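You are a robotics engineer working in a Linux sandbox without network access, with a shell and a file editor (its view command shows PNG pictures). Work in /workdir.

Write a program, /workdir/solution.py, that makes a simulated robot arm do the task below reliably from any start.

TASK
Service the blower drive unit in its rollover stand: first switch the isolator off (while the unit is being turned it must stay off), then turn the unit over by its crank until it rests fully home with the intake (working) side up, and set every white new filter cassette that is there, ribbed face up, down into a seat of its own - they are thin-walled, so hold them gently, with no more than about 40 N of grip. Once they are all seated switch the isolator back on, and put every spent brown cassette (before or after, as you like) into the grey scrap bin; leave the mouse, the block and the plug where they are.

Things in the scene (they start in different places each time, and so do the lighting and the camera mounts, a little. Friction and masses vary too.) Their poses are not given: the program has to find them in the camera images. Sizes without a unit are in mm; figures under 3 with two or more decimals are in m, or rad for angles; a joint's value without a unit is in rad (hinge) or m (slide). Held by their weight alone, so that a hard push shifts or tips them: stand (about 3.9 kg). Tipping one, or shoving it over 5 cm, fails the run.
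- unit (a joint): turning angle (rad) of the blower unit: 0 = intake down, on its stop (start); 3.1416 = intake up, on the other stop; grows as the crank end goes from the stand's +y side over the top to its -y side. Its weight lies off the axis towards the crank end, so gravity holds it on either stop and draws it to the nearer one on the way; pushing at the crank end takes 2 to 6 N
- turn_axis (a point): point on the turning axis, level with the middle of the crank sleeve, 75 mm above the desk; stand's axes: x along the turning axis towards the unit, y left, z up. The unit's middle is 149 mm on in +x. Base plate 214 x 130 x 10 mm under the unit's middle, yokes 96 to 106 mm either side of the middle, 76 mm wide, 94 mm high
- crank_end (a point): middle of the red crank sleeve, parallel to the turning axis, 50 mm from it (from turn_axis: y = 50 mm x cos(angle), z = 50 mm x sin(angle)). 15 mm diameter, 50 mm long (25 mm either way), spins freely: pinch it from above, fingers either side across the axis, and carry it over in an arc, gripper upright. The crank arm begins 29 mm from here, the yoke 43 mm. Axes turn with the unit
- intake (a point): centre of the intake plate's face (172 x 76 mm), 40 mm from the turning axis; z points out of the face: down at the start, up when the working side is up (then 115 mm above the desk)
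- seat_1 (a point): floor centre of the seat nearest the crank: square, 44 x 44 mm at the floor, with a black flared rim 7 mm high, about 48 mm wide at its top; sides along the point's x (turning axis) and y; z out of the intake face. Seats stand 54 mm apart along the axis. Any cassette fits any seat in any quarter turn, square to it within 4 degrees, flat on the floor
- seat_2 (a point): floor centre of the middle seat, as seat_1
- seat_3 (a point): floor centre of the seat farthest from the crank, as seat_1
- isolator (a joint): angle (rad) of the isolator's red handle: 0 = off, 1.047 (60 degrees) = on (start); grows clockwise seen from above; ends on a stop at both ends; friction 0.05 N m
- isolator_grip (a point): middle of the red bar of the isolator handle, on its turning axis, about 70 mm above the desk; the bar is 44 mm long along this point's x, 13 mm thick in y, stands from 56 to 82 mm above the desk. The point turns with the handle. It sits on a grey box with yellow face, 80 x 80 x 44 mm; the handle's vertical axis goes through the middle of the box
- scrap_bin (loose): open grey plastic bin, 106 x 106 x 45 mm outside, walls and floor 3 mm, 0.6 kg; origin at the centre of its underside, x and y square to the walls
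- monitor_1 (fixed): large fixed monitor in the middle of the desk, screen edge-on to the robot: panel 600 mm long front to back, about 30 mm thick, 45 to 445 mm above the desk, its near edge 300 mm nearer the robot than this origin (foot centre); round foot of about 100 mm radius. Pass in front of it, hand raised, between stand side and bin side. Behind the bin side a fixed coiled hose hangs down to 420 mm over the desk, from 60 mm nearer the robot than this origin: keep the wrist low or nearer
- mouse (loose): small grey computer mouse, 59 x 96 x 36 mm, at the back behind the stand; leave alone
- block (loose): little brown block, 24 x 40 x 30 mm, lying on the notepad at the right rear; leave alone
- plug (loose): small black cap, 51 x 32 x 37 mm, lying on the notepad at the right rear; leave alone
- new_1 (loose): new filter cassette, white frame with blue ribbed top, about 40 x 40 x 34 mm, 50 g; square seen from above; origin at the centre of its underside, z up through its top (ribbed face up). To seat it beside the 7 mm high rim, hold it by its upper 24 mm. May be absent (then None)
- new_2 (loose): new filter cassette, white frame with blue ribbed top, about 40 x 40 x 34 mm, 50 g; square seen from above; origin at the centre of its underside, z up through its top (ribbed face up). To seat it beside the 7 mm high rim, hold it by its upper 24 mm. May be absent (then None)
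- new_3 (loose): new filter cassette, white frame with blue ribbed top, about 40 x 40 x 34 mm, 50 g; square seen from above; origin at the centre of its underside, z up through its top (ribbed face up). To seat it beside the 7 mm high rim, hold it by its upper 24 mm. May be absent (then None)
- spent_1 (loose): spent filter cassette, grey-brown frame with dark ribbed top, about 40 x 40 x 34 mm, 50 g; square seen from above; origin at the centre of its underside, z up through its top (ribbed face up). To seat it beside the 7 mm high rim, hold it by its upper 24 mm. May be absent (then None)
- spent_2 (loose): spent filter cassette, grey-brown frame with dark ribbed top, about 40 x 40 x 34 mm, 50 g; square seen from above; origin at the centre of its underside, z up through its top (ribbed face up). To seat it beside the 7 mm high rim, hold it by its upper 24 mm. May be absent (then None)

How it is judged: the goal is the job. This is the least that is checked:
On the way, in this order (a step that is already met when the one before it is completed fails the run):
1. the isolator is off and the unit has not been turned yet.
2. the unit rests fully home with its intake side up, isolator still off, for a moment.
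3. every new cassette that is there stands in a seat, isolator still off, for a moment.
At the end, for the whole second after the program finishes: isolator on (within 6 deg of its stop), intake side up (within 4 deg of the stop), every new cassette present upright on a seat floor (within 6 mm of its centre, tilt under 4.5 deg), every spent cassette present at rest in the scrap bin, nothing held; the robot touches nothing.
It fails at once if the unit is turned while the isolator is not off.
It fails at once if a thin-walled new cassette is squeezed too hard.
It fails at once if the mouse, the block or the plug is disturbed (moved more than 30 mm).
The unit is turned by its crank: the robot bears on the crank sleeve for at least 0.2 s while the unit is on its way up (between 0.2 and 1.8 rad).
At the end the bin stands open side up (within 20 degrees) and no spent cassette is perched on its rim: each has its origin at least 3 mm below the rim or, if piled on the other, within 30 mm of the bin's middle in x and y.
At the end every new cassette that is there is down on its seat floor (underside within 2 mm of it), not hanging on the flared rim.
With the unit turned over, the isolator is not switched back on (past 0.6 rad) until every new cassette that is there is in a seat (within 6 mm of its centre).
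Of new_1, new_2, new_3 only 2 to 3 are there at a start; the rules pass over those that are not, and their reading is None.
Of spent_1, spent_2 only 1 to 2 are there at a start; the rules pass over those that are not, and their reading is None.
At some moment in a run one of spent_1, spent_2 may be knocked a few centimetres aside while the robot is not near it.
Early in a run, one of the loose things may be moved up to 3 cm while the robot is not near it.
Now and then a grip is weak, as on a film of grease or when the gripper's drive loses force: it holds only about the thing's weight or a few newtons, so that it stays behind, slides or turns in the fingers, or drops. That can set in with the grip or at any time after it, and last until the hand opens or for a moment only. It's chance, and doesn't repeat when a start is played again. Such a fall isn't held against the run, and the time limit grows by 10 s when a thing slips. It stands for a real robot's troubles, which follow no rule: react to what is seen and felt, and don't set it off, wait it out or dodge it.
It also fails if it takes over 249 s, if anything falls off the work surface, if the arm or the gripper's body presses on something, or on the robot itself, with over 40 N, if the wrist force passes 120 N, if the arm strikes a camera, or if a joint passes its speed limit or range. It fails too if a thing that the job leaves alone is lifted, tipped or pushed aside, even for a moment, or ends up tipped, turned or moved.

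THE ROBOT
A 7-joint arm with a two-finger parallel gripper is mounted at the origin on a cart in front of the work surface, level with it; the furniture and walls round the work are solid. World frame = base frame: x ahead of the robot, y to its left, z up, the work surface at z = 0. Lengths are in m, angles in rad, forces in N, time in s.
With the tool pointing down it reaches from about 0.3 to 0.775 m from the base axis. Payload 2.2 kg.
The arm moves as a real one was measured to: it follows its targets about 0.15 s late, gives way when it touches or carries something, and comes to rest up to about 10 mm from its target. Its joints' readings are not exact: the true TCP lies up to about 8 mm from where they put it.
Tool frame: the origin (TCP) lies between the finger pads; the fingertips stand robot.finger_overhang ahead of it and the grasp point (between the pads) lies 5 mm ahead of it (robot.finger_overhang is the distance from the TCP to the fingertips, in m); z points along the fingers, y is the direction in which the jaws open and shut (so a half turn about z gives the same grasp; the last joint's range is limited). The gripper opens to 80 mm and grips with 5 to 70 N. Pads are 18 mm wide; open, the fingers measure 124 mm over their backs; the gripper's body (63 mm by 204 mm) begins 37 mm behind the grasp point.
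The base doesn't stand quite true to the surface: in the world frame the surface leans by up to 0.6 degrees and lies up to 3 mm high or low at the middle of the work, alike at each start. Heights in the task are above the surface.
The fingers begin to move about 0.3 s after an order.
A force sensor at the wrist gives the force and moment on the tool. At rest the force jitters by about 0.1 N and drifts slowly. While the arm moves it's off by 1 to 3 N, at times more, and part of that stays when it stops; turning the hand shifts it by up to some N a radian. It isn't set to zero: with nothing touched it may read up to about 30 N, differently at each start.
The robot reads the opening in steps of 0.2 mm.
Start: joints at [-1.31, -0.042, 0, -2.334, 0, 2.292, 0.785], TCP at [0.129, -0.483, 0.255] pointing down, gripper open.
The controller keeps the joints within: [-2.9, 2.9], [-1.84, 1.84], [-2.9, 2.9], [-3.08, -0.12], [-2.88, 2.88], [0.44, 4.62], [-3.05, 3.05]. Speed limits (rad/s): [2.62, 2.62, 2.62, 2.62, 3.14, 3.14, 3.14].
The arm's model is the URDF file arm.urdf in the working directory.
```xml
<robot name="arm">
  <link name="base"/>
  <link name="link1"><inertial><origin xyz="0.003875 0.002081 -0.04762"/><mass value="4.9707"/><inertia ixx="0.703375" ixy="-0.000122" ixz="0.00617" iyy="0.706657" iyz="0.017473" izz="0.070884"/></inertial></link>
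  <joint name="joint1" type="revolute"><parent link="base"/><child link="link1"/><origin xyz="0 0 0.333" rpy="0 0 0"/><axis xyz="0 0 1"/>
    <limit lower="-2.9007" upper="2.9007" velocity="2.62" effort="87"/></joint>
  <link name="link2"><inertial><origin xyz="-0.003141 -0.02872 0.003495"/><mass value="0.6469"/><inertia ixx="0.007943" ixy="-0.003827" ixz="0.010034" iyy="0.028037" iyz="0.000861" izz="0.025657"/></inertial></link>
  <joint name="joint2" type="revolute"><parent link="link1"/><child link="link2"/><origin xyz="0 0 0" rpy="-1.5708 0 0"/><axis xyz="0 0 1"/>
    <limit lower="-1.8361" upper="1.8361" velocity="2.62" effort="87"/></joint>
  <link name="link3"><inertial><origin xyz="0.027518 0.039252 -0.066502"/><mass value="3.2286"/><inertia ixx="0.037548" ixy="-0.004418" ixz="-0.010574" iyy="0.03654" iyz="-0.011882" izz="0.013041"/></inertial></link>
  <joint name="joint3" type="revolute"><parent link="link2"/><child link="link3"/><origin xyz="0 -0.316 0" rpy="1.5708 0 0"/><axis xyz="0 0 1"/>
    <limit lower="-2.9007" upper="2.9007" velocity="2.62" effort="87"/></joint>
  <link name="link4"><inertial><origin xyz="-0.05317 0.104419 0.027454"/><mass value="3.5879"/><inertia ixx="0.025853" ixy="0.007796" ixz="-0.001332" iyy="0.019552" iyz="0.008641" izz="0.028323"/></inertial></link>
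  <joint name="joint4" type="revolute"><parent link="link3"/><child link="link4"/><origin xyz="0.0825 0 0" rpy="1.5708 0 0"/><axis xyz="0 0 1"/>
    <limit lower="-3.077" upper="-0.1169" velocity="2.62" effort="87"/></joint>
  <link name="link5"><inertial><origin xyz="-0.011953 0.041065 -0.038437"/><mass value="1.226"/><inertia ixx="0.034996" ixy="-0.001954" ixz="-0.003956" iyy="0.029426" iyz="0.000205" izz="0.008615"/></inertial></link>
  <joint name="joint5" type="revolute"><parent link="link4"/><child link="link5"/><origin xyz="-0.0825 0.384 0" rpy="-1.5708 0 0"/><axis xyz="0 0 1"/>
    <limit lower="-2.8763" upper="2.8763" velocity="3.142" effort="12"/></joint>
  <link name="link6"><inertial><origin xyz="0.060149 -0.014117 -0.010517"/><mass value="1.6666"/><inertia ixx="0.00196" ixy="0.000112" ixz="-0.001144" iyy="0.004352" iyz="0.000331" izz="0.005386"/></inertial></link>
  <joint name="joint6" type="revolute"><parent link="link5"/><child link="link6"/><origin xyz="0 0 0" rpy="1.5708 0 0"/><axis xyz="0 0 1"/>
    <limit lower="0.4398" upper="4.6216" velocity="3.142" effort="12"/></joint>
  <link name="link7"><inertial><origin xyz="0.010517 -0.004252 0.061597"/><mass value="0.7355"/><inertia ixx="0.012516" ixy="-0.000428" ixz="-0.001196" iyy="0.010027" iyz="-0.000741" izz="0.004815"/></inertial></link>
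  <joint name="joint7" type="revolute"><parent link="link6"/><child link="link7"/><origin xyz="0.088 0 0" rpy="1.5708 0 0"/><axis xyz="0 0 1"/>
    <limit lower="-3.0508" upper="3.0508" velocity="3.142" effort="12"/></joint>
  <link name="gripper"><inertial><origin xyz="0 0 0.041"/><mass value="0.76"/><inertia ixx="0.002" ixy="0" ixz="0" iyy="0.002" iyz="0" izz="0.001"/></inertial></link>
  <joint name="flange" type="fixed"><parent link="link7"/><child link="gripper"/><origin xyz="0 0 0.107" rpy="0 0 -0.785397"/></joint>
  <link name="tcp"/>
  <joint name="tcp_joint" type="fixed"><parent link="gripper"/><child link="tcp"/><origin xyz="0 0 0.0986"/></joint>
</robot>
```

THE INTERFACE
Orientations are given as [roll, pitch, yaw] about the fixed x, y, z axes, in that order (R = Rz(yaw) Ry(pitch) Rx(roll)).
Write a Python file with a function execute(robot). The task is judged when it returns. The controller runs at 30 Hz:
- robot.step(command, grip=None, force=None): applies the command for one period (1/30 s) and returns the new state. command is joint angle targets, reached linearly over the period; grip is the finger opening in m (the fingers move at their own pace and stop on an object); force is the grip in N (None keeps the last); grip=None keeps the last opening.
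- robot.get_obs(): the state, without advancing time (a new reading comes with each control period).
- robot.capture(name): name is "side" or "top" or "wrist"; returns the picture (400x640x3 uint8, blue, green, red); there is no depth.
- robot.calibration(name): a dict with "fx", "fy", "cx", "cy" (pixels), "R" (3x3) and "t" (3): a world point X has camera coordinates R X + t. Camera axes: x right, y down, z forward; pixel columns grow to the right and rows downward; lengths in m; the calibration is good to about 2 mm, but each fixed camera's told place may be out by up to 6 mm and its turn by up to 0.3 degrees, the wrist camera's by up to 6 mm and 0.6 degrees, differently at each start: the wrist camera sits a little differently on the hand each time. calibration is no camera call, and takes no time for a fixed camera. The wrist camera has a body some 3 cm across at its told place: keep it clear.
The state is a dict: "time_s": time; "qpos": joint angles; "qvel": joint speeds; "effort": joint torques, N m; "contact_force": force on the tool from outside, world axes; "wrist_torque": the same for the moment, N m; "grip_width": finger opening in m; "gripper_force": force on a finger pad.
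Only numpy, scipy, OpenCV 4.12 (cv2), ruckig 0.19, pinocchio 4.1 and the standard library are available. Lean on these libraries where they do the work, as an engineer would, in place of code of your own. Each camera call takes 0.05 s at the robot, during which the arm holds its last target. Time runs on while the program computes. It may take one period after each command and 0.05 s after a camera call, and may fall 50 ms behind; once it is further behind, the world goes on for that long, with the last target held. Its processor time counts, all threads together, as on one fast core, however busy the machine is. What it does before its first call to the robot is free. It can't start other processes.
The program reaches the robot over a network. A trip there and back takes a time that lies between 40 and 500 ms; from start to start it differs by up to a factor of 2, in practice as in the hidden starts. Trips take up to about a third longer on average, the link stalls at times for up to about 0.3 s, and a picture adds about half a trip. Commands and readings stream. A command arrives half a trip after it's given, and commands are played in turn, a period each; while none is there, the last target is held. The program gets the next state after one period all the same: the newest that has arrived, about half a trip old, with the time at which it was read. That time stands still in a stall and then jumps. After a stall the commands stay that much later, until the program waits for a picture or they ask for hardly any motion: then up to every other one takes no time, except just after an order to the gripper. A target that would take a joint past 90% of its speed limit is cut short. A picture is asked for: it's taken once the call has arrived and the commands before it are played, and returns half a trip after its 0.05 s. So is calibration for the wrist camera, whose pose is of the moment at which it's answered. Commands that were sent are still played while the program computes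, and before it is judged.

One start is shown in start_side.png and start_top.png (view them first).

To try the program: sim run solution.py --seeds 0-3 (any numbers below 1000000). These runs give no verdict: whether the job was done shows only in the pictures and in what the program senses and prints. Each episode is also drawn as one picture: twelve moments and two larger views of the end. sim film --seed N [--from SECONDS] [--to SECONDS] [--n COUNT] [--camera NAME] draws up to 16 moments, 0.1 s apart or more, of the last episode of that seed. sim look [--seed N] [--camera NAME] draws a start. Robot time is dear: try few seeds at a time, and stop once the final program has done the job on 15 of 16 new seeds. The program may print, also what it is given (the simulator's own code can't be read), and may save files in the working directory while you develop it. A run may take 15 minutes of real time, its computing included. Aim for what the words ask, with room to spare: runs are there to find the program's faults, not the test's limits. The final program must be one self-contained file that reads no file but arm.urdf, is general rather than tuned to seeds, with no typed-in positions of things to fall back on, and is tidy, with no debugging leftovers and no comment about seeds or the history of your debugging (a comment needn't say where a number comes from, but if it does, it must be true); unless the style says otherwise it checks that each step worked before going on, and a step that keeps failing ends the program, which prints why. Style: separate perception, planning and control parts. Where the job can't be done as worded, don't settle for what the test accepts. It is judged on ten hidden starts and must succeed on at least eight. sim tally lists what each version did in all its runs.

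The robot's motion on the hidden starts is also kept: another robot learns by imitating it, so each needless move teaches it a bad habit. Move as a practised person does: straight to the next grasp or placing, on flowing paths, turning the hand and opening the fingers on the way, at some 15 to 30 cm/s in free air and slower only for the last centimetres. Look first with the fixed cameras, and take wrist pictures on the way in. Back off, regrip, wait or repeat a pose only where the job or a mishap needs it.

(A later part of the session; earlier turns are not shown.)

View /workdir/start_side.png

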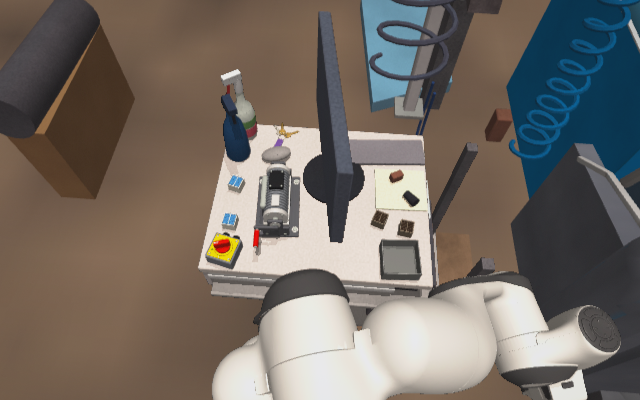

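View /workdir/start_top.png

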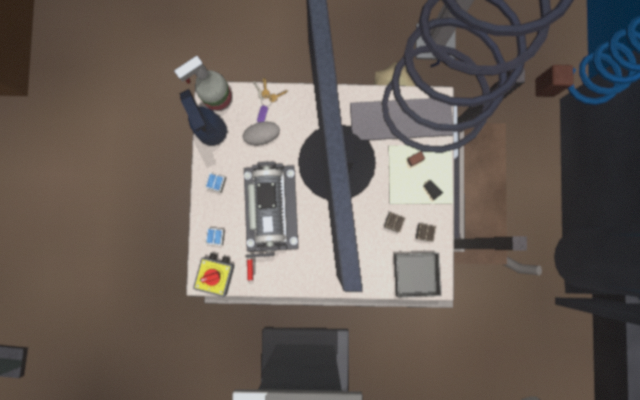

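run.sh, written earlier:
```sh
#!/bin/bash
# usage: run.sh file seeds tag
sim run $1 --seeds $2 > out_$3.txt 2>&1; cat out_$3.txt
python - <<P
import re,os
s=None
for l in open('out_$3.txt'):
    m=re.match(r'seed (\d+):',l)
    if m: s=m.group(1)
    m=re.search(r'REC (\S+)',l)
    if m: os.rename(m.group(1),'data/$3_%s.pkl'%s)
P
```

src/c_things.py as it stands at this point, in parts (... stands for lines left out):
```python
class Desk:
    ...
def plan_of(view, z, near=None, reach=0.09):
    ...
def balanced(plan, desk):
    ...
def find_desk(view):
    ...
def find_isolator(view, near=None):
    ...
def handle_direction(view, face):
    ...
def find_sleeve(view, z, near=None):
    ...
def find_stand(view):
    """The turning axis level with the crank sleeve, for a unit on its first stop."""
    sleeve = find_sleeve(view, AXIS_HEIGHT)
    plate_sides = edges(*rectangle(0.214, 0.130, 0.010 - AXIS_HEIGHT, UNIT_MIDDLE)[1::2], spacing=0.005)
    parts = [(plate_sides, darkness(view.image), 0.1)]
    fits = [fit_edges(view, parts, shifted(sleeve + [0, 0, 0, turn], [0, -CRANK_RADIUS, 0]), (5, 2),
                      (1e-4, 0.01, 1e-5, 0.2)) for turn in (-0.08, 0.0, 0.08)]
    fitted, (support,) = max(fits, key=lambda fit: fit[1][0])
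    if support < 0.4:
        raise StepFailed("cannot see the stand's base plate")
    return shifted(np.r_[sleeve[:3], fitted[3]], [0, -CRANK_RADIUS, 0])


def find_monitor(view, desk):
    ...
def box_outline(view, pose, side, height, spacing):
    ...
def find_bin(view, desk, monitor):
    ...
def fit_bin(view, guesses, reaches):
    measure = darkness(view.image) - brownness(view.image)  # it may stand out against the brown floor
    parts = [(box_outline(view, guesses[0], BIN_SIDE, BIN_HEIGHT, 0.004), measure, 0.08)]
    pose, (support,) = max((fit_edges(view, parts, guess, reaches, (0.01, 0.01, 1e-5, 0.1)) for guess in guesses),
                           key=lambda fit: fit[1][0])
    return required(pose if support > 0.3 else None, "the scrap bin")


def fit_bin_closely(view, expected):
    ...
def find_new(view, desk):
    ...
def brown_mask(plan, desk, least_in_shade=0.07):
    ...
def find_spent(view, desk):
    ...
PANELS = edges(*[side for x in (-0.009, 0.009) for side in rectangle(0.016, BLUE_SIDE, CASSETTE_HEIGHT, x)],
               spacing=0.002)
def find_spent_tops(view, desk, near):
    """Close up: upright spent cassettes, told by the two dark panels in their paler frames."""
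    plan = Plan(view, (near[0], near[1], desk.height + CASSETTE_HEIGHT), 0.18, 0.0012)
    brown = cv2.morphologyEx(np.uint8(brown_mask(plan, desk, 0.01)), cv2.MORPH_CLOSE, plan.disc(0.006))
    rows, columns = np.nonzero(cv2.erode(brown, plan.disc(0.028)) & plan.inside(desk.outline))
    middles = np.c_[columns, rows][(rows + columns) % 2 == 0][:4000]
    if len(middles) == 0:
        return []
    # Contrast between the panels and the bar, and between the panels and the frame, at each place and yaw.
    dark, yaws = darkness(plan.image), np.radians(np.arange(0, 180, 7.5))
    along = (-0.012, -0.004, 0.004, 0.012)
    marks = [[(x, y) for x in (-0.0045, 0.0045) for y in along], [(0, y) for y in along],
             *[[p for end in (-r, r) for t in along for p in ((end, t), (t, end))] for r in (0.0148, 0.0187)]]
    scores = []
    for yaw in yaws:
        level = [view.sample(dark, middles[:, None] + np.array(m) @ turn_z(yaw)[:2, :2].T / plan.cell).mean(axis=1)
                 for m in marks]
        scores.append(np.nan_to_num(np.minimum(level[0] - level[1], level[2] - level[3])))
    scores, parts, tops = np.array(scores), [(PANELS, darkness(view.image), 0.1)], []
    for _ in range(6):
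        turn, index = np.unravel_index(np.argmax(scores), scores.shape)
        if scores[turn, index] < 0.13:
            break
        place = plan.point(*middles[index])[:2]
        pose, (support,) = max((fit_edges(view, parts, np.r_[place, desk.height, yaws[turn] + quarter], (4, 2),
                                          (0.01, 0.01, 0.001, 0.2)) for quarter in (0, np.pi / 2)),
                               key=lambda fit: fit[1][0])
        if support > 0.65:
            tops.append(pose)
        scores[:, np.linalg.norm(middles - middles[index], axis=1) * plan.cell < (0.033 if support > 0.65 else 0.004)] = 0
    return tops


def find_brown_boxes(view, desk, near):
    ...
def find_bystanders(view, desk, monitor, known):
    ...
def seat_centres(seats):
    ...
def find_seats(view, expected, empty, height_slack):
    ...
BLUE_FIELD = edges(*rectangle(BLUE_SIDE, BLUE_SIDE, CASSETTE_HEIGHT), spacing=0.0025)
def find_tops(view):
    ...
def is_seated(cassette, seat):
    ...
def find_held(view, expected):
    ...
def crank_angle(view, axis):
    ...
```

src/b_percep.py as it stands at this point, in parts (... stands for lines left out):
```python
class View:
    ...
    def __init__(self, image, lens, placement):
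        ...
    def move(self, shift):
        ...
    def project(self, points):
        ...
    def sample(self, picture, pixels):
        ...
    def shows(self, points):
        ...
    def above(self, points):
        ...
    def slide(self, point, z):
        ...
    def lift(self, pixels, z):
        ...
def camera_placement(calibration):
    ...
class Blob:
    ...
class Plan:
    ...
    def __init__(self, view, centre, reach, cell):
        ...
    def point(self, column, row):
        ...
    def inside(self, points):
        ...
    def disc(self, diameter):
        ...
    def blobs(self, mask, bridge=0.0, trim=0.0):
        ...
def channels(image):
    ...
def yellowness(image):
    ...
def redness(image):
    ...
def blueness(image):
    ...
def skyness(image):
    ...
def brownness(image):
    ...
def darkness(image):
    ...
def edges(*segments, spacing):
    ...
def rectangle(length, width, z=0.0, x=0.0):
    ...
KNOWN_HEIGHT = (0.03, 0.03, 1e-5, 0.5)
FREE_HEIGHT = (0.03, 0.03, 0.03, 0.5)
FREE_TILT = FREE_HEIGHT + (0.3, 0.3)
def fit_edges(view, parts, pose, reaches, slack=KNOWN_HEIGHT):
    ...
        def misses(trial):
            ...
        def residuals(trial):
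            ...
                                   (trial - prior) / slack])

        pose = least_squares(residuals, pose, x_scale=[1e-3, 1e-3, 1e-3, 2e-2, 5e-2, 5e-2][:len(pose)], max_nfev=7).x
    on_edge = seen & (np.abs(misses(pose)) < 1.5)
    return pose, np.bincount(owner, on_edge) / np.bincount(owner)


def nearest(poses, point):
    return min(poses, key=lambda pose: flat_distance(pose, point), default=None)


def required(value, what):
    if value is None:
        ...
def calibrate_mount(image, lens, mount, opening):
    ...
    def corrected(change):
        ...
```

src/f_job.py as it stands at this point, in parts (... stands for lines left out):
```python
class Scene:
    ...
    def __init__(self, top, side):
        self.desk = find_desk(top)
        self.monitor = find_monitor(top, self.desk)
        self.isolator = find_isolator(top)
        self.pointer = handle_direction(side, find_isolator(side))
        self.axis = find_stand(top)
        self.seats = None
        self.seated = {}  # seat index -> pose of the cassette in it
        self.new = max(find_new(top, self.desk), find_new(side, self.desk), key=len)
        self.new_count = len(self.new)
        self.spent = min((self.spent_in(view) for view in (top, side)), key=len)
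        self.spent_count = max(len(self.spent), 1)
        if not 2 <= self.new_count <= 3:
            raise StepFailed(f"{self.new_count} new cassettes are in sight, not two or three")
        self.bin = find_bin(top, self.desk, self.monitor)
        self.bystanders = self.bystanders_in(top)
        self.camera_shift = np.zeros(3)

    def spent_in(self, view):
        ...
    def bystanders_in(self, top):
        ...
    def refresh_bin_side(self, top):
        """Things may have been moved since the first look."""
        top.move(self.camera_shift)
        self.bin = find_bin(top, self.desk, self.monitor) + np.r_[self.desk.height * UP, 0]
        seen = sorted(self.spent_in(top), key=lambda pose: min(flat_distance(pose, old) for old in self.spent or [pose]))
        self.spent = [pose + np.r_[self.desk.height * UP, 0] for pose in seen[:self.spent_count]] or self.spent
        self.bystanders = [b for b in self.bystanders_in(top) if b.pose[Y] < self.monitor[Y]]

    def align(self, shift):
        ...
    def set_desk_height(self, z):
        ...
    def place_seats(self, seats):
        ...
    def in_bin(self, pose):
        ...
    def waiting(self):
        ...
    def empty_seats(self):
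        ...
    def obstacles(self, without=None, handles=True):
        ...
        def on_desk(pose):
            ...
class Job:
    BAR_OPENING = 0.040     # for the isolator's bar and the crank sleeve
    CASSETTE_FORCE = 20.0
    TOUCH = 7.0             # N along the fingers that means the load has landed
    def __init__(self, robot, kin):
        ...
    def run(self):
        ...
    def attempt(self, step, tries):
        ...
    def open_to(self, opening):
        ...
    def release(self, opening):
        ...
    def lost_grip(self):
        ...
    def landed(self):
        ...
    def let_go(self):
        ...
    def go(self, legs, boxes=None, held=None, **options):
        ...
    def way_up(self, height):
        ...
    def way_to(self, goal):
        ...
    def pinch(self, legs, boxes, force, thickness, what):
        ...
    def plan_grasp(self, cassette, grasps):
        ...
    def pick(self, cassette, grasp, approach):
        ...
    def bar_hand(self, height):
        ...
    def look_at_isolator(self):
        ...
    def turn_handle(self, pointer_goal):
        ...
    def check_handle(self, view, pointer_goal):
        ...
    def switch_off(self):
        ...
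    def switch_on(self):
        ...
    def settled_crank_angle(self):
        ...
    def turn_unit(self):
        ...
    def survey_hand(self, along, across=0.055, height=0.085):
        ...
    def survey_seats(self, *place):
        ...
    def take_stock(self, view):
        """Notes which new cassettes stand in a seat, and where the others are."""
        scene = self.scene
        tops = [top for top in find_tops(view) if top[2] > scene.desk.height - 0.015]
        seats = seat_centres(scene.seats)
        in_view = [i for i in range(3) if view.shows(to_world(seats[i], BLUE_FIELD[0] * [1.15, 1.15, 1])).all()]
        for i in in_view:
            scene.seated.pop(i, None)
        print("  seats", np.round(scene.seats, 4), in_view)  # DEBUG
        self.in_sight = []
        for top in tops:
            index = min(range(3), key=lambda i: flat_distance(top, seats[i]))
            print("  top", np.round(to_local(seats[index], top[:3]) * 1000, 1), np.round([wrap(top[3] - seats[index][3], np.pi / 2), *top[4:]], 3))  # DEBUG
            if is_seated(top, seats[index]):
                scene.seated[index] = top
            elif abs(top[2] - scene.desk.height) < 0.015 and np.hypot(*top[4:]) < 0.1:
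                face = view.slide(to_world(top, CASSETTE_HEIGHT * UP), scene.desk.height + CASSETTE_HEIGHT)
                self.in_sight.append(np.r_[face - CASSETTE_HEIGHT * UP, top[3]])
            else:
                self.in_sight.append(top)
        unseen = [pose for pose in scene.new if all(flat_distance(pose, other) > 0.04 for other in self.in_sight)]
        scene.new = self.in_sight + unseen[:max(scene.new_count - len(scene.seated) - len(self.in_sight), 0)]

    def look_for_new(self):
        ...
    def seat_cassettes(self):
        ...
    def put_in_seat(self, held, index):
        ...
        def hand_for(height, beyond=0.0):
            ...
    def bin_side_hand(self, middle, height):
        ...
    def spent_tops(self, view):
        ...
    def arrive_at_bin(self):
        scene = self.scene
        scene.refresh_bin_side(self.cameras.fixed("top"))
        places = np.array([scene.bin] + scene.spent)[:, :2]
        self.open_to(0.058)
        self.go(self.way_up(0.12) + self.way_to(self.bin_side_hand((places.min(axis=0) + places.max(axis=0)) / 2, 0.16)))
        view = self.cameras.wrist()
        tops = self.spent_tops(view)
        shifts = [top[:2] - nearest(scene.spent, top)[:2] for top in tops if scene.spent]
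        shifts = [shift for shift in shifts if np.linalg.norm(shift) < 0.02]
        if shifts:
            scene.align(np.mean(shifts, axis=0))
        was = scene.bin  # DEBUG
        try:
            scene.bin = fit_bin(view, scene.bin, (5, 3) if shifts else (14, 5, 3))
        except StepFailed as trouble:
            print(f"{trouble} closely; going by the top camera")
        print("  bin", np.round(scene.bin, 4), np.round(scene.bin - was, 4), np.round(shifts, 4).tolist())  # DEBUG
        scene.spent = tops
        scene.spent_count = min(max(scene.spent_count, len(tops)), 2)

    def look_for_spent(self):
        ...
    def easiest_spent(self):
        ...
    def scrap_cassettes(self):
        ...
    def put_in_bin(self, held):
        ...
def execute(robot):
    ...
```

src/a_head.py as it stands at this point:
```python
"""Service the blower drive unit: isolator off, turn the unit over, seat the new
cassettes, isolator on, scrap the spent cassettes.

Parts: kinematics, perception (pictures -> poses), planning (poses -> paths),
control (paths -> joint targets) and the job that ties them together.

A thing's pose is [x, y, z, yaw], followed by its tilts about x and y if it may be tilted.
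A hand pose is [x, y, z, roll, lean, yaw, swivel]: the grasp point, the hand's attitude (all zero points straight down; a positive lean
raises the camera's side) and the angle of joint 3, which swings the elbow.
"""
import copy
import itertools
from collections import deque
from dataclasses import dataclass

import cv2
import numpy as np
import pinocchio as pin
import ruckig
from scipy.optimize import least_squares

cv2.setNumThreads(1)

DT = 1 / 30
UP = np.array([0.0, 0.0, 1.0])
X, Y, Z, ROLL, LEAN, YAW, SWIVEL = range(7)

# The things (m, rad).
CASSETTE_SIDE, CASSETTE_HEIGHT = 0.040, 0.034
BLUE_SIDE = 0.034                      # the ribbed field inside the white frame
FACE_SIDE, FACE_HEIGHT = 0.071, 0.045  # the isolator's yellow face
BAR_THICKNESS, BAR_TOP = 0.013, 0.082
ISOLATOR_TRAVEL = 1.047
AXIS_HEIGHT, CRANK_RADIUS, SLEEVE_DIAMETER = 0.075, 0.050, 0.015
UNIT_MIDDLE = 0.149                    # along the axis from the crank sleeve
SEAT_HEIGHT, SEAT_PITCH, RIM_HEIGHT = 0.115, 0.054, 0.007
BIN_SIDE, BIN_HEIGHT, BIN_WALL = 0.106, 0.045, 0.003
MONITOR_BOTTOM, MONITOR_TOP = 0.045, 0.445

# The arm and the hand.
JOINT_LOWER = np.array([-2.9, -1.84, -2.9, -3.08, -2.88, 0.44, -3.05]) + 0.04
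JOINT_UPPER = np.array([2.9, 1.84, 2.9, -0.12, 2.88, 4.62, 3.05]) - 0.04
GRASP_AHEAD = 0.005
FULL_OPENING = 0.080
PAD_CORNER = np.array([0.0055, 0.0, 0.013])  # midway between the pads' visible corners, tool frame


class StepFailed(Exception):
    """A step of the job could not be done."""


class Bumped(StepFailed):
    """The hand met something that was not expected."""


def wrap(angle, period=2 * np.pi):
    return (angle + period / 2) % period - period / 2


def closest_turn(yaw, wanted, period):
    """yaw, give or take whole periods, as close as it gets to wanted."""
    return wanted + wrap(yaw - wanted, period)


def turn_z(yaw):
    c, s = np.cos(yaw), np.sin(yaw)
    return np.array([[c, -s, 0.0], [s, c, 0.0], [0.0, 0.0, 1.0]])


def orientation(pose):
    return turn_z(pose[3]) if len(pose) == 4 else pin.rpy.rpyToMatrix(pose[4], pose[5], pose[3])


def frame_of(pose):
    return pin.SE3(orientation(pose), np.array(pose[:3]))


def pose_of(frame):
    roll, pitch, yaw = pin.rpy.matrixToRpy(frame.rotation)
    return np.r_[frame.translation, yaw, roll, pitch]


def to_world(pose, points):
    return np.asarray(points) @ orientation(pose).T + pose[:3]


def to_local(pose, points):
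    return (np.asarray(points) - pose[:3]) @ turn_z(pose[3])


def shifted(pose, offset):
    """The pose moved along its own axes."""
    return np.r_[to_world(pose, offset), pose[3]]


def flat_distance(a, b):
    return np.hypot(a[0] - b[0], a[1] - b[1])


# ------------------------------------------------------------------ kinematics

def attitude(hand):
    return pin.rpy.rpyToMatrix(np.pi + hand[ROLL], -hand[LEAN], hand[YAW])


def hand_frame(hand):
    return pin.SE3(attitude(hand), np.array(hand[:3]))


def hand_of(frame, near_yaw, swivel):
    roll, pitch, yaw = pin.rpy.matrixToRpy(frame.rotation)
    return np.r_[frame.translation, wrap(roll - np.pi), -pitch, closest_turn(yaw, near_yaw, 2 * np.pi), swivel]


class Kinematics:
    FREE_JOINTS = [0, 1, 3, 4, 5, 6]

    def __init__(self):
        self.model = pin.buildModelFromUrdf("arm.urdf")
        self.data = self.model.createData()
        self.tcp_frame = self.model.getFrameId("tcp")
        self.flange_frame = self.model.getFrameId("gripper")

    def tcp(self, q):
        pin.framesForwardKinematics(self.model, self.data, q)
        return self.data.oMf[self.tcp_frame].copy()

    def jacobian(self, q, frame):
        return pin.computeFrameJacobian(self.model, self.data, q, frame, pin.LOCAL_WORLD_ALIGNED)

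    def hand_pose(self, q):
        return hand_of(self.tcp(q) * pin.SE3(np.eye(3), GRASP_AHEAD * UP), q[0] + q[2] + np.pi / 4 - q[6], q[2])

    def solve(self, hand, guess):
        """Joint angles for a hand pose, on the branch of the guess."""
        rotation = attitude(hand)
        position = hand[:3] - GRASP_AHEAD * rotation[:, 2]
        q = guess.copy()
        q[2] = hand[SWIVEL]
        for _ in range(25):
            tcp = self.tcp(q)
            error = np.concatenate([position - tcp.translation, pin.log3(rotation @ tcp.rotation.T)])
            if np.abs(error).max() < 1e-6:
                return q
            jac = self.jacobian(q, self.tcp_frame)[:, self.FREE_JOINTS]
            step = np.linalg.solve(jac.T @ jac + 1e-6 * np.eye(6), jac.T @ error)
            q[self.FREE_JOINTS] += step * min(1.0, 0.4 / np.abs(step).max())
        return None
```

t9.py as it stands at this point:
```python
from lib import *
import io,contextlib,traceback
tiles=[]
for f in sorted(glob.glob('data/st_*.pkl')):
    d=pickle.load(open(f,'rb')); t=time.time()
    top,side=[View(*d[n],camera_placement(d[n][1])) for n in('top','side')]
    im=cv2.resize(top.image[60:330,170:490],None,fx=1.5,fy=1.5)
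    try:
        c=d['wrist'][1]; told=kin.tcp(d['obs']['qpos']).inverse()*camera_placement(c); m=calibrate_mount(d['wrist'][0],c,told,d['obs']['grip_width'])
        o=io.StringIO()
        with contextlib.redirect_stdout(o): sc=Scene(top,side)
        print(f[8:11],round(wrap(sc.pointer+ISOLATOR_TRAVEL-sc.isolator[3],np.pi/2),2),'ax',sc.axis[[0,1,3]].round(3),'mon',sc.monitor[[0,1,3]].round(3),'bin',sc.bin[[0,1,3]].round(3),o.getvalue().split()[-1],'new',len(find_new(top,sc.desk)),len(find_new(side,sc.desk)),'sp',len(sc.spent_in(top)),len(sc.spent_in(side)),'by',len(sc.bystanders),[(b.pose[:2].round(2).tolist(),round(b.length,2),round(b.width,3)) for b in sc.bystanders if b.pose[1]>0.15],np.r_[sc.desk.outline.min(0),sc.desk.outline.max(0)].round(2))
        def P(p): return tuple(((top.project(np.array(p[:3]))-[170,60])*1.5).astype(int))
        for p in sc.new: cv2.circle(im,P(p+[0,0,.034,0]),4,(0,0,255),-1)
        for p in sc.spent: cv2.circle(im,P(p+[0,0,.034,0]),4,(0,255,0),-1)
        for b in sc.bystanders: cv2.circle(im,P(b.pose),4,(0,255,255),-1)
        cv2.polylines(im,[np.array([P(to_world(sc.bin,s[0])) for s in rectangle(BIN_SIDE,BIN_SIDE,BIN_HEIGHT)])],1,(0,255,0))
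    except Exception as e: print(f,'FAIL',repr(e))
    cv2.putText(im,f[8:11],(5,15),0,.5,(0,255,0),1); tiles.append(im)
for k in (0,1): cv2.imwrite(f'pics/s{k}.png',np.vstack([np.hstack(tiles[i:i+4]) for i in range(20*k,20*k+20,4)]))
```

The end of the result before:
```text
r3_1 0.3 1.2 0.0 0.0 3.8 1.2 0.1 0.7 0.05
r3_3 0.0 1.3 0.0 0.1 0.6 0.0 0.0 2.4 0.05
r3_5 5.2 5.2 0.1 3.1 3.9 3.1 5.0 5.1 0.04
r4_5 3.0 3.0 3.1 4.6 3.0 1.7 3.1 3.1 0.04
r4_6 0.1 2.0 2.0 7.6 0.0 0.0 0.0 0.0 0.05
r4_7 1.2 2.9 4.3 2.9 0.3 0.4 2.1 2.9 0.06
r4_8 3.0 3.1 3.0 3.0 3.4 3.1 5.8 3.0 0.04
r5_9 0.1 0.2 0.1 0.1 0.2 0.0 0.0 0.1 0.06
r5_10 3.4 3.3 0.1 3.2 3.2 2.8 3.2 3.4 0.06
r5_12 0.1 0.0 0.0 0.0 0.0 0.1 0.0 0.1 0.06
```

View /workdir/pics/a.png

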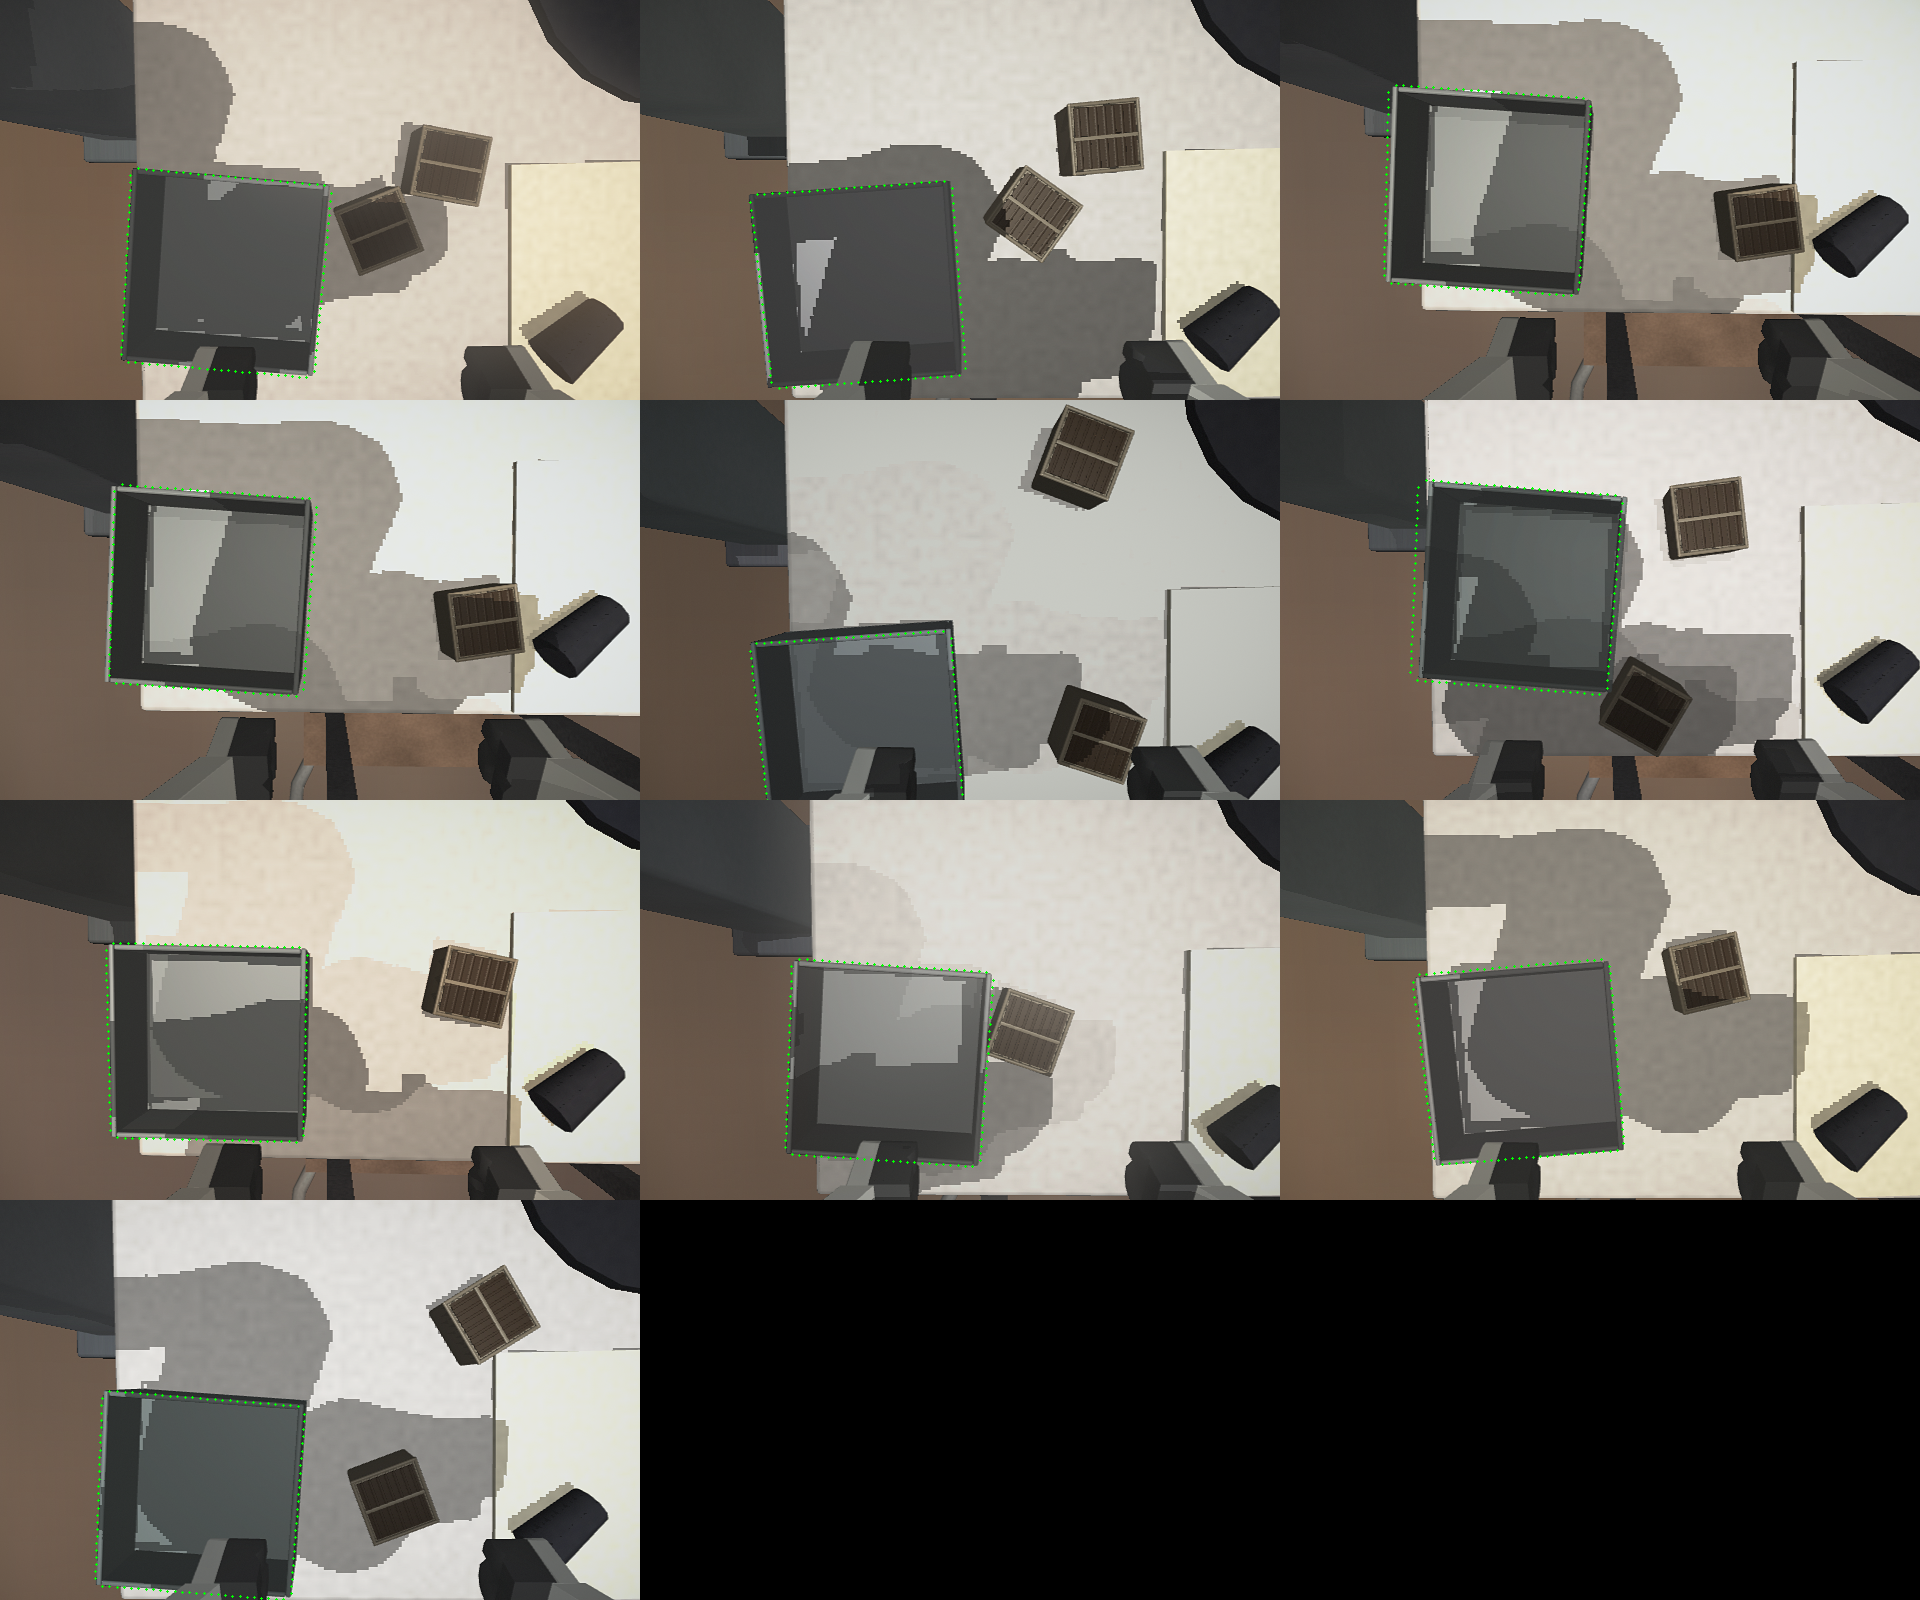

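```bash
cd /workdir && python - <<'E'
def sub(f,a,b):
    s=open(f).read(); assert s.count(a)==1,(f,a,s.count(a)); open(f,'w').write(s.replace(a,b))
f='src/c_things.py'
sub(f,'''    parts = [(box_outline(view, guesses[0], BIN_SIDE, BIN_HEIGHT, 0.004), measure, 0.08)]
    pose, (support,) = max((fit_edges(view, parts, guess, reaches, (0.01, 0.01, 1e-5, 0.1)) for guess in guesses),
                           key=lambda fit: fit[1][0])
''','''    pose, support = best_fit(fit_edges(view, [(box_outline(view, guess, BIN_SIDE, BIN_HEIGHT, 0.004), measure, 0.08)],
                                       guess, reaches, (0.01, 0.01, 1e-5, 0.1)) for guess in guesses)
''')
sub(f,'''    fitted, (support,) = max(fits, key=lambda fit: fit[1][0])
''','''    fitted, support = best_fit(fits)
''')
sub(f,'''        pose, (support,) = max((fit_edges(view, parts, np.r_[place, desk.height, yaws[turn] + quarter], (4, 2),
                                          (0.01, 0.01, 0.001, 0.2)) for quarter in (0, np.pi / 2)),
                               key=lambda fit: fit[1][0])
''','''        pose, support = best_fit(fit_edges(view, parts, np.r_[place, desk.height, yaws[turn] + quarter], (4, 2),
                                           (0.01, 0.01, 0.001, 0.2)) for quarter in (0, np.pi / 2))
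''')
sub('src/b_percep.py','''def nearest(poses''','''def best_fit(fits):
    """Of several fits of a one-part model, the pose with the most points on an edge, and their share."""
    pose, (support,) = max(fits, key=lambda fit: fit[1][0])
    return pose, support


def in_either(find, first, second):
    """What find(view) makes of the first view or, failing that, of the second."""
    try:
        return find(first)
    except StepFailed:
        return find(second)


def nearest(poses''')
f='src/f_job.py'
sub(f,'self.bin = find_bin(top, self.desk, self.monitor)\n','self.bin = in_either(lambda view: find_bin(view, self.desk, self.monitor), top, side)\n')
sub(f,'''        self.isolator = find_isolator(top)
        self.pointer = handle_direction(side, find_isolator(side))
        self.axis = find_stand(top)
''','''        self.isolator = in_either(find_isolator, top, side)
        self.pointer = in_either(lambda view: handle_direction(view, find_isolator(view)), side, top)
        self.axis = in_either(find_stand, top, side)
''')
sub(f,'''        self.bin = find_bin(top, self.desk, self.monitor) + np.r_[self.desk.height * UP, 0]
''','''        with suppress(StepFailed):  # else it stays where it was last seen
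            self.bin = find_bin(top, self.desk, self.monitor) + np.r_[self.desk.height * UP, 0]
''')
sub(f,'fit_bin(view, scene.bin, (5, 3) if shifts else (14, 5, 3))','fit_bin_closely(view, scene.bin)')
sub(f,'''        unseen = [pose''','''        scene.new_count = min(max(scene.new_count, len(scene.seated) + len(self.in_sight)), 3)
        unseen = [pose''')
sub('src/a_head.py','from collections import deque\n','from collections import deque\nfrom contextlib import suppress\n')
E
./run.sh probe2.py 140-199 st | tail -1; sed -i 's/for k in (0,1):/for k in range(5):/' t9.py; python t9.py | cut -c1-220 | awk 'NR>40 || /FAIL/'
```

```text
60 run; prints shown for 59 of 60 runs
140 -0.03 ax [0.454 0.067 0.051] mon [ 0.436 -0.103  0.141] bin [ 0.444 -0.287  0.068] 0.36 new 3 3 sp 2 2 by 3 [([0.82, 0.24], 0.14, 0.096)] [ 0.37 -0.39  0.93  0.28]
141 -0.04 ax [ 0.443  0.079 -0.02 ] mon [ 0.436 -0.108  0.136] bin [ 0.429 -0.288  0.049] 0.29 new 2 2 sp 2 2 by 3 [([0.82, 0.23], 0.14, 0.095)] [ 0.36 -0.39  0.93  0.28]
142 -0.02 ax [0.442 0.077 0.036] mon [ 0.438 -0.098  0.138] bin [ 0.439 -0.284  0.038] 0.48 new 2 2 sp 1 1 by 4 [([0.83, 0.24], 0.15, 0.101)] [ 0.36 -0.38  0.93  0.29]
143 0.02 ax [0.448 0.081 0.014] mon [ 0.439 -0.102  0.136] bin [ 0.451 -0.294 -0.03 ] 0.5 new 3 3 sp 1 1 by 5 [([0.81, 0.25], 0.12, 0.076), ([0.87, 0.21], 0.06, 0.025)] [ 0.36 -0.39  0.93  0.29]
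144 0.01 ax [0.438 0.067 0.069] mon [ 0.431 -0.106  0.141] bin [ 0.442 -0.302 -0.039] 0.42 new 3 3 sp 1 1 by 3 [([0.8, 0.24], 0.11, 0.076), ([0.86, 0.2], 0.06, 0.027)] [ 0.36 -0.39  0.92  0.28]
145 -0.03 ax [0.44  0.074 0.043] mon [ 0.438 -0.101  0.138] bin [ 0.435 -0.294 -0.092] 0.48 new 2 2 sp 1 1 by 4 [([0.82, 0.24], 0.14, 0.099)] [ 0.36 -0.38  0.92  0.29]
146 -0.02 ax [0.45  0.078 0.027] mon [ 0.437 -0.102  0.143] bin [ 0.438 -0.278 -0.09 ] 0.35 new 3 3 sp 1 1 by 3 [([0.82, 0.24], 0.13, 0.091)] [ 0.37 -0.4   0.93  0.29]
147 -0.01 ax [ 0.455  0.085 -0.032] mon [ 0.435 -0.105  0.137] bin [ 0.435 -0.292  0.093] 0.45 new 2 2 sp 2 2 by 4 [([0.82, 0.24], 0.13, 0.093)] [ 0.36 -0.39  0.92  0.28]
148 -0.03 ax [0.443 0.068 0.036] mon [ 0.437 -0.107  0.136] bin [ 0.449 -0.286  0.01 ] 0.4 new 3 3 sp 2 2 by 6 [([0.83, 0.23], 0.14, 0.091)] [ 0.37 -0.42  0.94  0.29]
149 -0.01 ax [0.436 0.066 0.063] mon [ 0.433 -0.105  0.138] bin [ 0.431 -0.279  0.063] 0.42 new 2 2 sp 1 1 by 5 [([0.8, 0.24], 0.12, 0.077), ([0.86, 0.21], 0.07, 0.035)] [ 0.36 -0.39  0.92  0.28]
150 0.02 ax [ 0.441  0.079 -0.039] mon [ 0.436 -0.107  0.131] bin [ 0.452 -0.276  0.062] 0.49 new 3 3 sp 1 1 by 4 [([0.83, 0.23], 0.15, 0.097)] [ 0.36 -0.4   0.93  0.28]
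151 -0.01 ax [0.455 0.065 0.065] mon [ 0.436 -0.102  0.137] bin [ 0.444 -0.273  0.037] 0.39 new 2 3 sp 1 1 by 3 [([0.81, 0.25], 0.11, 0.073)] [ 0.36 -0.39  0.93  0.29]
152 0.05 ax [0.447 0.063 0.083] mon [ 0.431 -0.104  0.137] bin [ 0.44  -0.274  0.014] 0.49 new 3 3 sp 2 2 by 4 [([0.82, 0.23], 0.13, 0.102)] [ 0.36 -0.39  0.92  0.28]
153 0.02 ax [0.447 0.076 0.042] mon [ 0.439 -0.099  0.134] bin [ 0.443 -0.286 -0.034] 0.44 new 3 3 sp 2 2 by 4 [([0.81, 0.25], 0.11, 0.089)] [ 0.37 -0.38  0.93  0.29]
154 0.02 ax [0.446 0.077 0.014] mon [ 0.434 -0.103  0.139] bin [ 0.444 -0.296 -0.035] 0.43 new 2 3 sp 1 2 by 6 [([0.81, 0.24], 0.11, 0.088)] [ 0.36 -0.38  0.92  0.28]
155 0.04 ax [0.45  0.075 0.015] mon [ 0.439 -0.101  0.135] bin [ 0.443 -0.27  -0.051] 0.55 new 3 3 sp 1 1 by 6 [([0.81, 0.25], 0.11, 0.076), ([0.87, 0.21], 0.06, 0.031)] [ 0.37 -0.39  0.93  0.28]
156 0.02 ax [0.454 0.066 0.021] mon [ 0.44  -0.112  0.137] bin [ 0.454 -0.286  0.002] 0.32 new 3 3 sp 1 1 by 4 [([0.81, 0.24], 0.12, 0.074), ([0.87, 0.2], 0.05, 0.024)] [ 0.37 -0.4   0.93  0.28]
157 -0.0 ax [0.458 0.066 0.017] mon [ 0.436 -0.112  0.126] bin [ 0.436 -0.295  0.015] 0.41 new 2 2 sp 2 2 by 5 [([0.83, 0.22], 0.14, 0.102)] [ 0.36 -0.4   0.93  0.28]
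158 -0.0 ax [0.439 0.074 0.004] mon [ 0.434 -0.108  0.135] bin [ 0.439 -0.305  0.074] 0.41 new 2 2 sp 2 1 by 5 [([0.81, 0.23], 0.12, 0.096)] [ 0.36 -0.43  0.92  0.28]
159 0.01 ax [0.442 0.073 0.024] mon [ 0.432 -0.106  0.138] bin [ 0.442 -0.288  0.019] 0.48 new 3 3 sp 1 1 by 4 [([0.82, 0.23], 0.13, 0.102)] [ 0.36 -0.39  0.92  0.28]
160 0.02 ax [0.449 0.067 0.045] mon [ 0.432 -0.109  0.138] bin [ 0.431 -0.296  0.078] 0.44 new 3 3 sp 1 1 by 5 [([0.8, 0.24], 0.12, 0.077), ([0.86, 0.2], 0.05, 0.024)] [ 0.36 -0.39  0.92  0.28]
data/st_161.pkl FAIL StepFailed('4 new cassettes are in sight, not two or three')
162 0.01 ax [0.438 0.065 0.073] mon [ 0.431 -0.101  0.139] bin [ 0.44  -0.267 -0.051] 0.31 new 2 2 sp 2 3 by 2 [([0.8, 0.24], 0.1, 0.092)] [ 0.36 -0.38  0.92  0.29]
163 0.06 ax [0.455 0.072 0.046] mon [ 0.443 -0.103  0.139] bin [ 0.441 -0.276 -0.034] 0.38 new 3 3 sp 2 2 by 3 [([0.83, 0.24], 0.14, 0.094)] [ 0.37 -0.4   0.94  0.29]
164 0.01 ax [ 0.456  0.077 -0.01 ] mon [ 0.438 -0.11   0.141] bin [ 0.441 -0.304  0.012] 0.34 new 3 3 sp 1 1 by 6 [([0.81, 0.24], 0.12, 0.077), ([0.87, 0.2], 0.06, 0.031)] [ 0.36 -0.4   0.93  0.28]
165 -0.03 ax [ 0.442  0.078 -0.015] mon [ 0.436 -0.107  0.135] bin [ 0.452 -0.274 -0.044] 0.38 new 3 3 sp 1 1 by 3 [([0.81, 0.24], 0.12, 0.075)] [ 0.36 -0.4   0.93  0.28]
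166 -0.0 ax [0.45  0.074 0.043] mon [ 0.437 -0.105  0.138] bin [ 0.441 -0.273 -0.065] 0.49 new 3 3 sp 1 1 by 4 [([0.82, 0.24], 0.14, 0.1)] [ 0.36 -0.38  0.93  0.28]
167 0.02 ax [0.448 0.062 0.061] mon [ 0.44  -0.107  0.134] bin [ 0.447 -0.292 -0.009] 0.43 new 3 3 sp 2 2 by 4 [([0.83, 0.23], 0.15, 0.099)] [ 0.37 -0.39  0.93  0.28]
168 -0.02 ax [0.458 0.067 0.057] mon [ 0.437 -0.106  0.138] bin [ 0.446 -0.276 -0.014] 0.4 new 2 2 sp 1 1 by 4 [([0.81, 0.24], 0.11, 0.09)] [ 0.36 -0.39  0.93  0.28]
169 -0.02 ax [ 0.441  0.081 -0.   ] mon [ 0.436 -0.102  0.138] bin [ 0.435 -0.28   0.021] 0.4 new 3 3 sp 1 1 by 3 [([0.82, 0.24], 0.14, 0.094)] [ 0.36 -0.39  0.92  0.28]
170 -0.03 ax [0.455 0.074 0.075] mon [ 0.438 -0.1    0.14 ] bin [ 0.446 -0.266 -0.02 ] 0.57 new 3 3 sp 1 1 by 4 [([0.83, 0.24], 0.14, 0.095)] [ 0.36 -0.38  0.93  0.29]
171 -0.02 ax [0.455 0.065 0.079] mon [ 0.438 -0.106  0.145] bin [ 0.445 -0.297 -0.09 ] 0.27 new 2 2 sp 2 2 by 5 [([0.83, 0.24], 0.14, 0.095)] [ 0.37 -0.4   0.93  0.28]
172 0.02 ax [0.461 0.079 0.032] mon [ 0.441 -0.101  0.141] bin [ 0.447 -0.278  0.088] 0.47 new 2 2 sp 1 1 by 3 [([0.83, 0.24], 0.14, 0.095)] [ 0.36 -0.38  0.93  0.29]
173 -0.01 ax [0.442 0.075 0.025] mon [ 0.435 -0.105  0.14 ] bin [ 0.449 -0.272 -0.063] 0.37 new 2 2 sp 1 1 by 2 [([0.82, 0.23], 0.12, 0.094)] [ 0.36 -0.4   0.93  0.28]
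data/st_174.pkl FAIL StepFailed('cannot see the monitor')
175 0.04 ax [ 0.453  0.079 -0.028] mon [ 0.437 -0.108  0.134] bin [ 0.435 -0.304  0.063] 0.44 new 2 2 sp 1 1 by 4 [([0.83, 0.23], 0.15, 0.102)] [ 0.36 -0.39  0.93  0.28]
176 -0.01 ax [0.452 0.063 0.063] mon [ 0.44  -0.106  0.136] bin [ 0.45  -0.284  0.064] 0.58 new 2 2 sp 1 1 by 6 [([0.81, 0.24], 0.11, 0.076), ([0.87, 0.21], 0.06, 0.029)] [ 0.37 -0.39  0.93  0.28]
data/st_177.pkl FAIL StepFailed('the wrist camera is not where it is said to be')
178 0.03 ax [ 0.452  0.083 -0.021] mon [ 0.434 -0.103  0.14 ] bin [ 0.436 -0.29  -0.093] 0.48 new 2 2 sp 1 1 by 6 [([0.82, 0.24], 0.14, 0.097)] [ 0.36 -0.42  0.92  0.28]
179 0.03 ax [0.458 0.062 0.052] mon [ 0.442 -0.109  0.135] bin [ 0.451 -0.296  0.061] 0.48 new 2 2 sp 3 2 by 6 [([0.81, 0.23], 0.11, 0.088)] [ 0.37 -0.43  0.94  0.28]
180 -0.03 ax [ 0.441  0.075 -0.013] mon [ 0.438 -0.107  0.135] bin [ 0.447 -0.283  0.062] 0.47 new 2 2 sp 2 2 by 4 [([0.83, 0.23], 0.15, 0.099)] [ 0.36 -0.39  0.92  0.28]
181 0.02 ax [0.446 0.076 0.043] mon [ 0.438 -0.101  0.139] bin [ 0.444 -0.266  0.075] 0.51 new 2 2 sp 2 2 by 5 [([0.83, 0.24], 0.14, 0.098)] [ 0.36 -0.38  0.93  0.29]
182 0.01 ax [0.452 0.077 0.042] mon [ 0.437 -0.101  0.141] bin [ 0.437 -0.299  0.021] 0.47 new 3 3 sp 2 2 by 3 [([0.83, 0.24], 0.15, 0.1)] [ 0.36 -0.38  0.92  0.29]
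183 0.02 ax [0.465 0.06  0.068] mon [ 0.444 -0.106  0.139] bin [ 0.441 -0.283  0.076] 0.28 new 3 3 sp 2 2 by 2 [([0.81, 0.24], 0.09, 0.09), ([0.87, 0.2], 0.05, 0.025)] [ 0.38 -0.39  0.94  0.28]
data/st_184.pkl FAIL StepFailed('4 new cassettes are in sight, not two or three')
185 0.02 ax [0.453 0.061 0.061] mon [ 0.436 -0.11   0.132] bin [ 0.452 -0.305  0.   ] 0.45 new 3 3 sp 2 2 by 4 [([0.83, 0.23], 0.14, 0.098)] [ 0.36 -0.4   0.93  0.28]
186 -0.05 ax [0.443 0.071 0.008] mon [ 0.439 -0.107  0.139] bin [ 0.452 -0.288  0.04 ] 0.53 new 3 3 sp 2 2 by 5 [([0.81, 0.24], 0.1, 0.092), ([0.87, 0.2], 0.07, 0.038)] [ 0.36 -0.4   0.93  0.28]
187 0.02 ax [0.449 0.075 0.042] mon [ 0.444 -0.103  0.142] bin [ 0.454 -0.272  0.07 ] 0.38 new 2 2 sp 1 1 by 4 [([0.82, 0.24], 0.1, 0.088)] [ 0.37 -0.38  0.94  0.28]
188 0.02 ax [0.441 0.067 0.014] mon [ 0.435 -0.107  0.13 ] bin [ 0.453 -0.272  0.047] 0.55 new 2 2 sp 2 2 by 5 [([0.82, 0.23], 0.13, 0.102)] [ 0.36 -0.4   0.92  0.28]
189 0.01 ax [0.449 0.063 0.075] mon [ 0.444 -0.103  0.141] bin [ 0.462 -0.291 -0.08 ] 0.59 new 3 3 sp 1 1 by 4 [([0.83, 0.24], 0.12, 0.096)] [ 0.37 -0.39  0.94  0.28]
190 -0.03 ax [ 0.445  0.082 -0.013] mon [ 0.441 -0.104  0.141] bin [ 0.456 -0.29   0.069] 0.46 new 2 2 sp 2 2 by 5 [([0.83, 0.24], 0.13, 0.1)] [ 0.37 -0.38  0.94  0.29]
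191 -0.01 ax [0.449 0.067 0.035] mon [ 0.438 -0.106  0.139] bin [ 0.448 -0.275 -0.018] 0.44 new 2 2 sp 1 1 by 4 [([0.81, 0.24], 0.1, 0.09)] [ 0.36 -0.39  0.93  0.28]
192 0.0 ax [0.452 0.062 0.059] mon [ 0.438 -0.108  0.139] bin [ 0.445 -0.28  -0.081] 0.46 new 3 3 sp 1 1 by 5 [([0.83, 0.23], 0.14, 0.097)] [ 0.36 -0.4   0.93  0.28]
193 0.01 ax [0.454 0.073 0.024] mon [ 0.437 -0.107  0.135] bin [ 0.449 -0.276 -0.037] 0.43 new 2 2 sp 2 2 by 5 [([0.81, 0.24], 0.11, 0.076), ([0.87, 0.2], 0.05, 0.025)] [ 0.37 -0.39  0.93  0.28]
194 -0.03 ax [0.442 0.072 0.027] mon [ 0.436 -0.108  0.14 ] bin [ 0.445 -0.283  0.012] 0.41 new 2 2 sp 1 1 by 5 [([0.83, 0.23], 0.14, 0.097)] [ 0.36 -0.39  0.93  0.28]
195 0.02 ax [0.458 0.071 0.063] mon [ 0.437 -0.105  0.136] bin [ 0.44  -0.279  0.02 ] 0.42 new 2 2 sp 1 2 by 4 [([0.83, 0.23], 0.14, 0.102)] [ 0.36 -0.39  0.93  0.28]
196 -0.03 ax [0.449 0.06  0.065] mon [ 0.44  -0.11   0.136] bin [ 0.448 -0.294 -0.054] 0.46 new 2 2 sp 2 2 by 3 [([0.83, 0.23], 0.14, 0.095)] [ 0.37 -0.4   0.94  0.28]
198 -0.0 ax [0.452 0.071 0.023] mon [ 0.439 -0.105  0.137] bin [ 0.442 -0.296 -0.071] 0.46 new 3 3 sp 2 2 by 4 [([0.83, 0.24], 0.15, 0.099)] [ 0.37 -0.39  0.93  0.28]
199 -0.02 ax [0.452 0.075 0.014] mon [ 0.441 -0.104  0.137] bin [ 0.451 -0.29  -0.007] 0.23 new 2 2 sp 4 1 by 1 [([0.81, 0.24], 0.12, 0.074)] [ 0.37 -0.39  0.97  0.28]
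Traceback (most recent call last):
  File "/workdir/t9.py", line 20, in <module>
    for k in range(5): cv2.imwrite(f'pics/s{k}.png',np.vstack([np.hstack(tiles[i:i+4]) for i in range(20*k,20*k+20,4)]))
                                                    ~~~~~~~~~^^^^^^^^^^^^^^^^^^^^^^^^^^^^^^^^^^^^^^^^^^^^^^^^^^^^^^^^^^
ValueError: all the input array dimensions except for the concatenation axis must match exactly, but along dimension 1, the array at index 0 has size 1920 and the array at index 4 has size 1440
```

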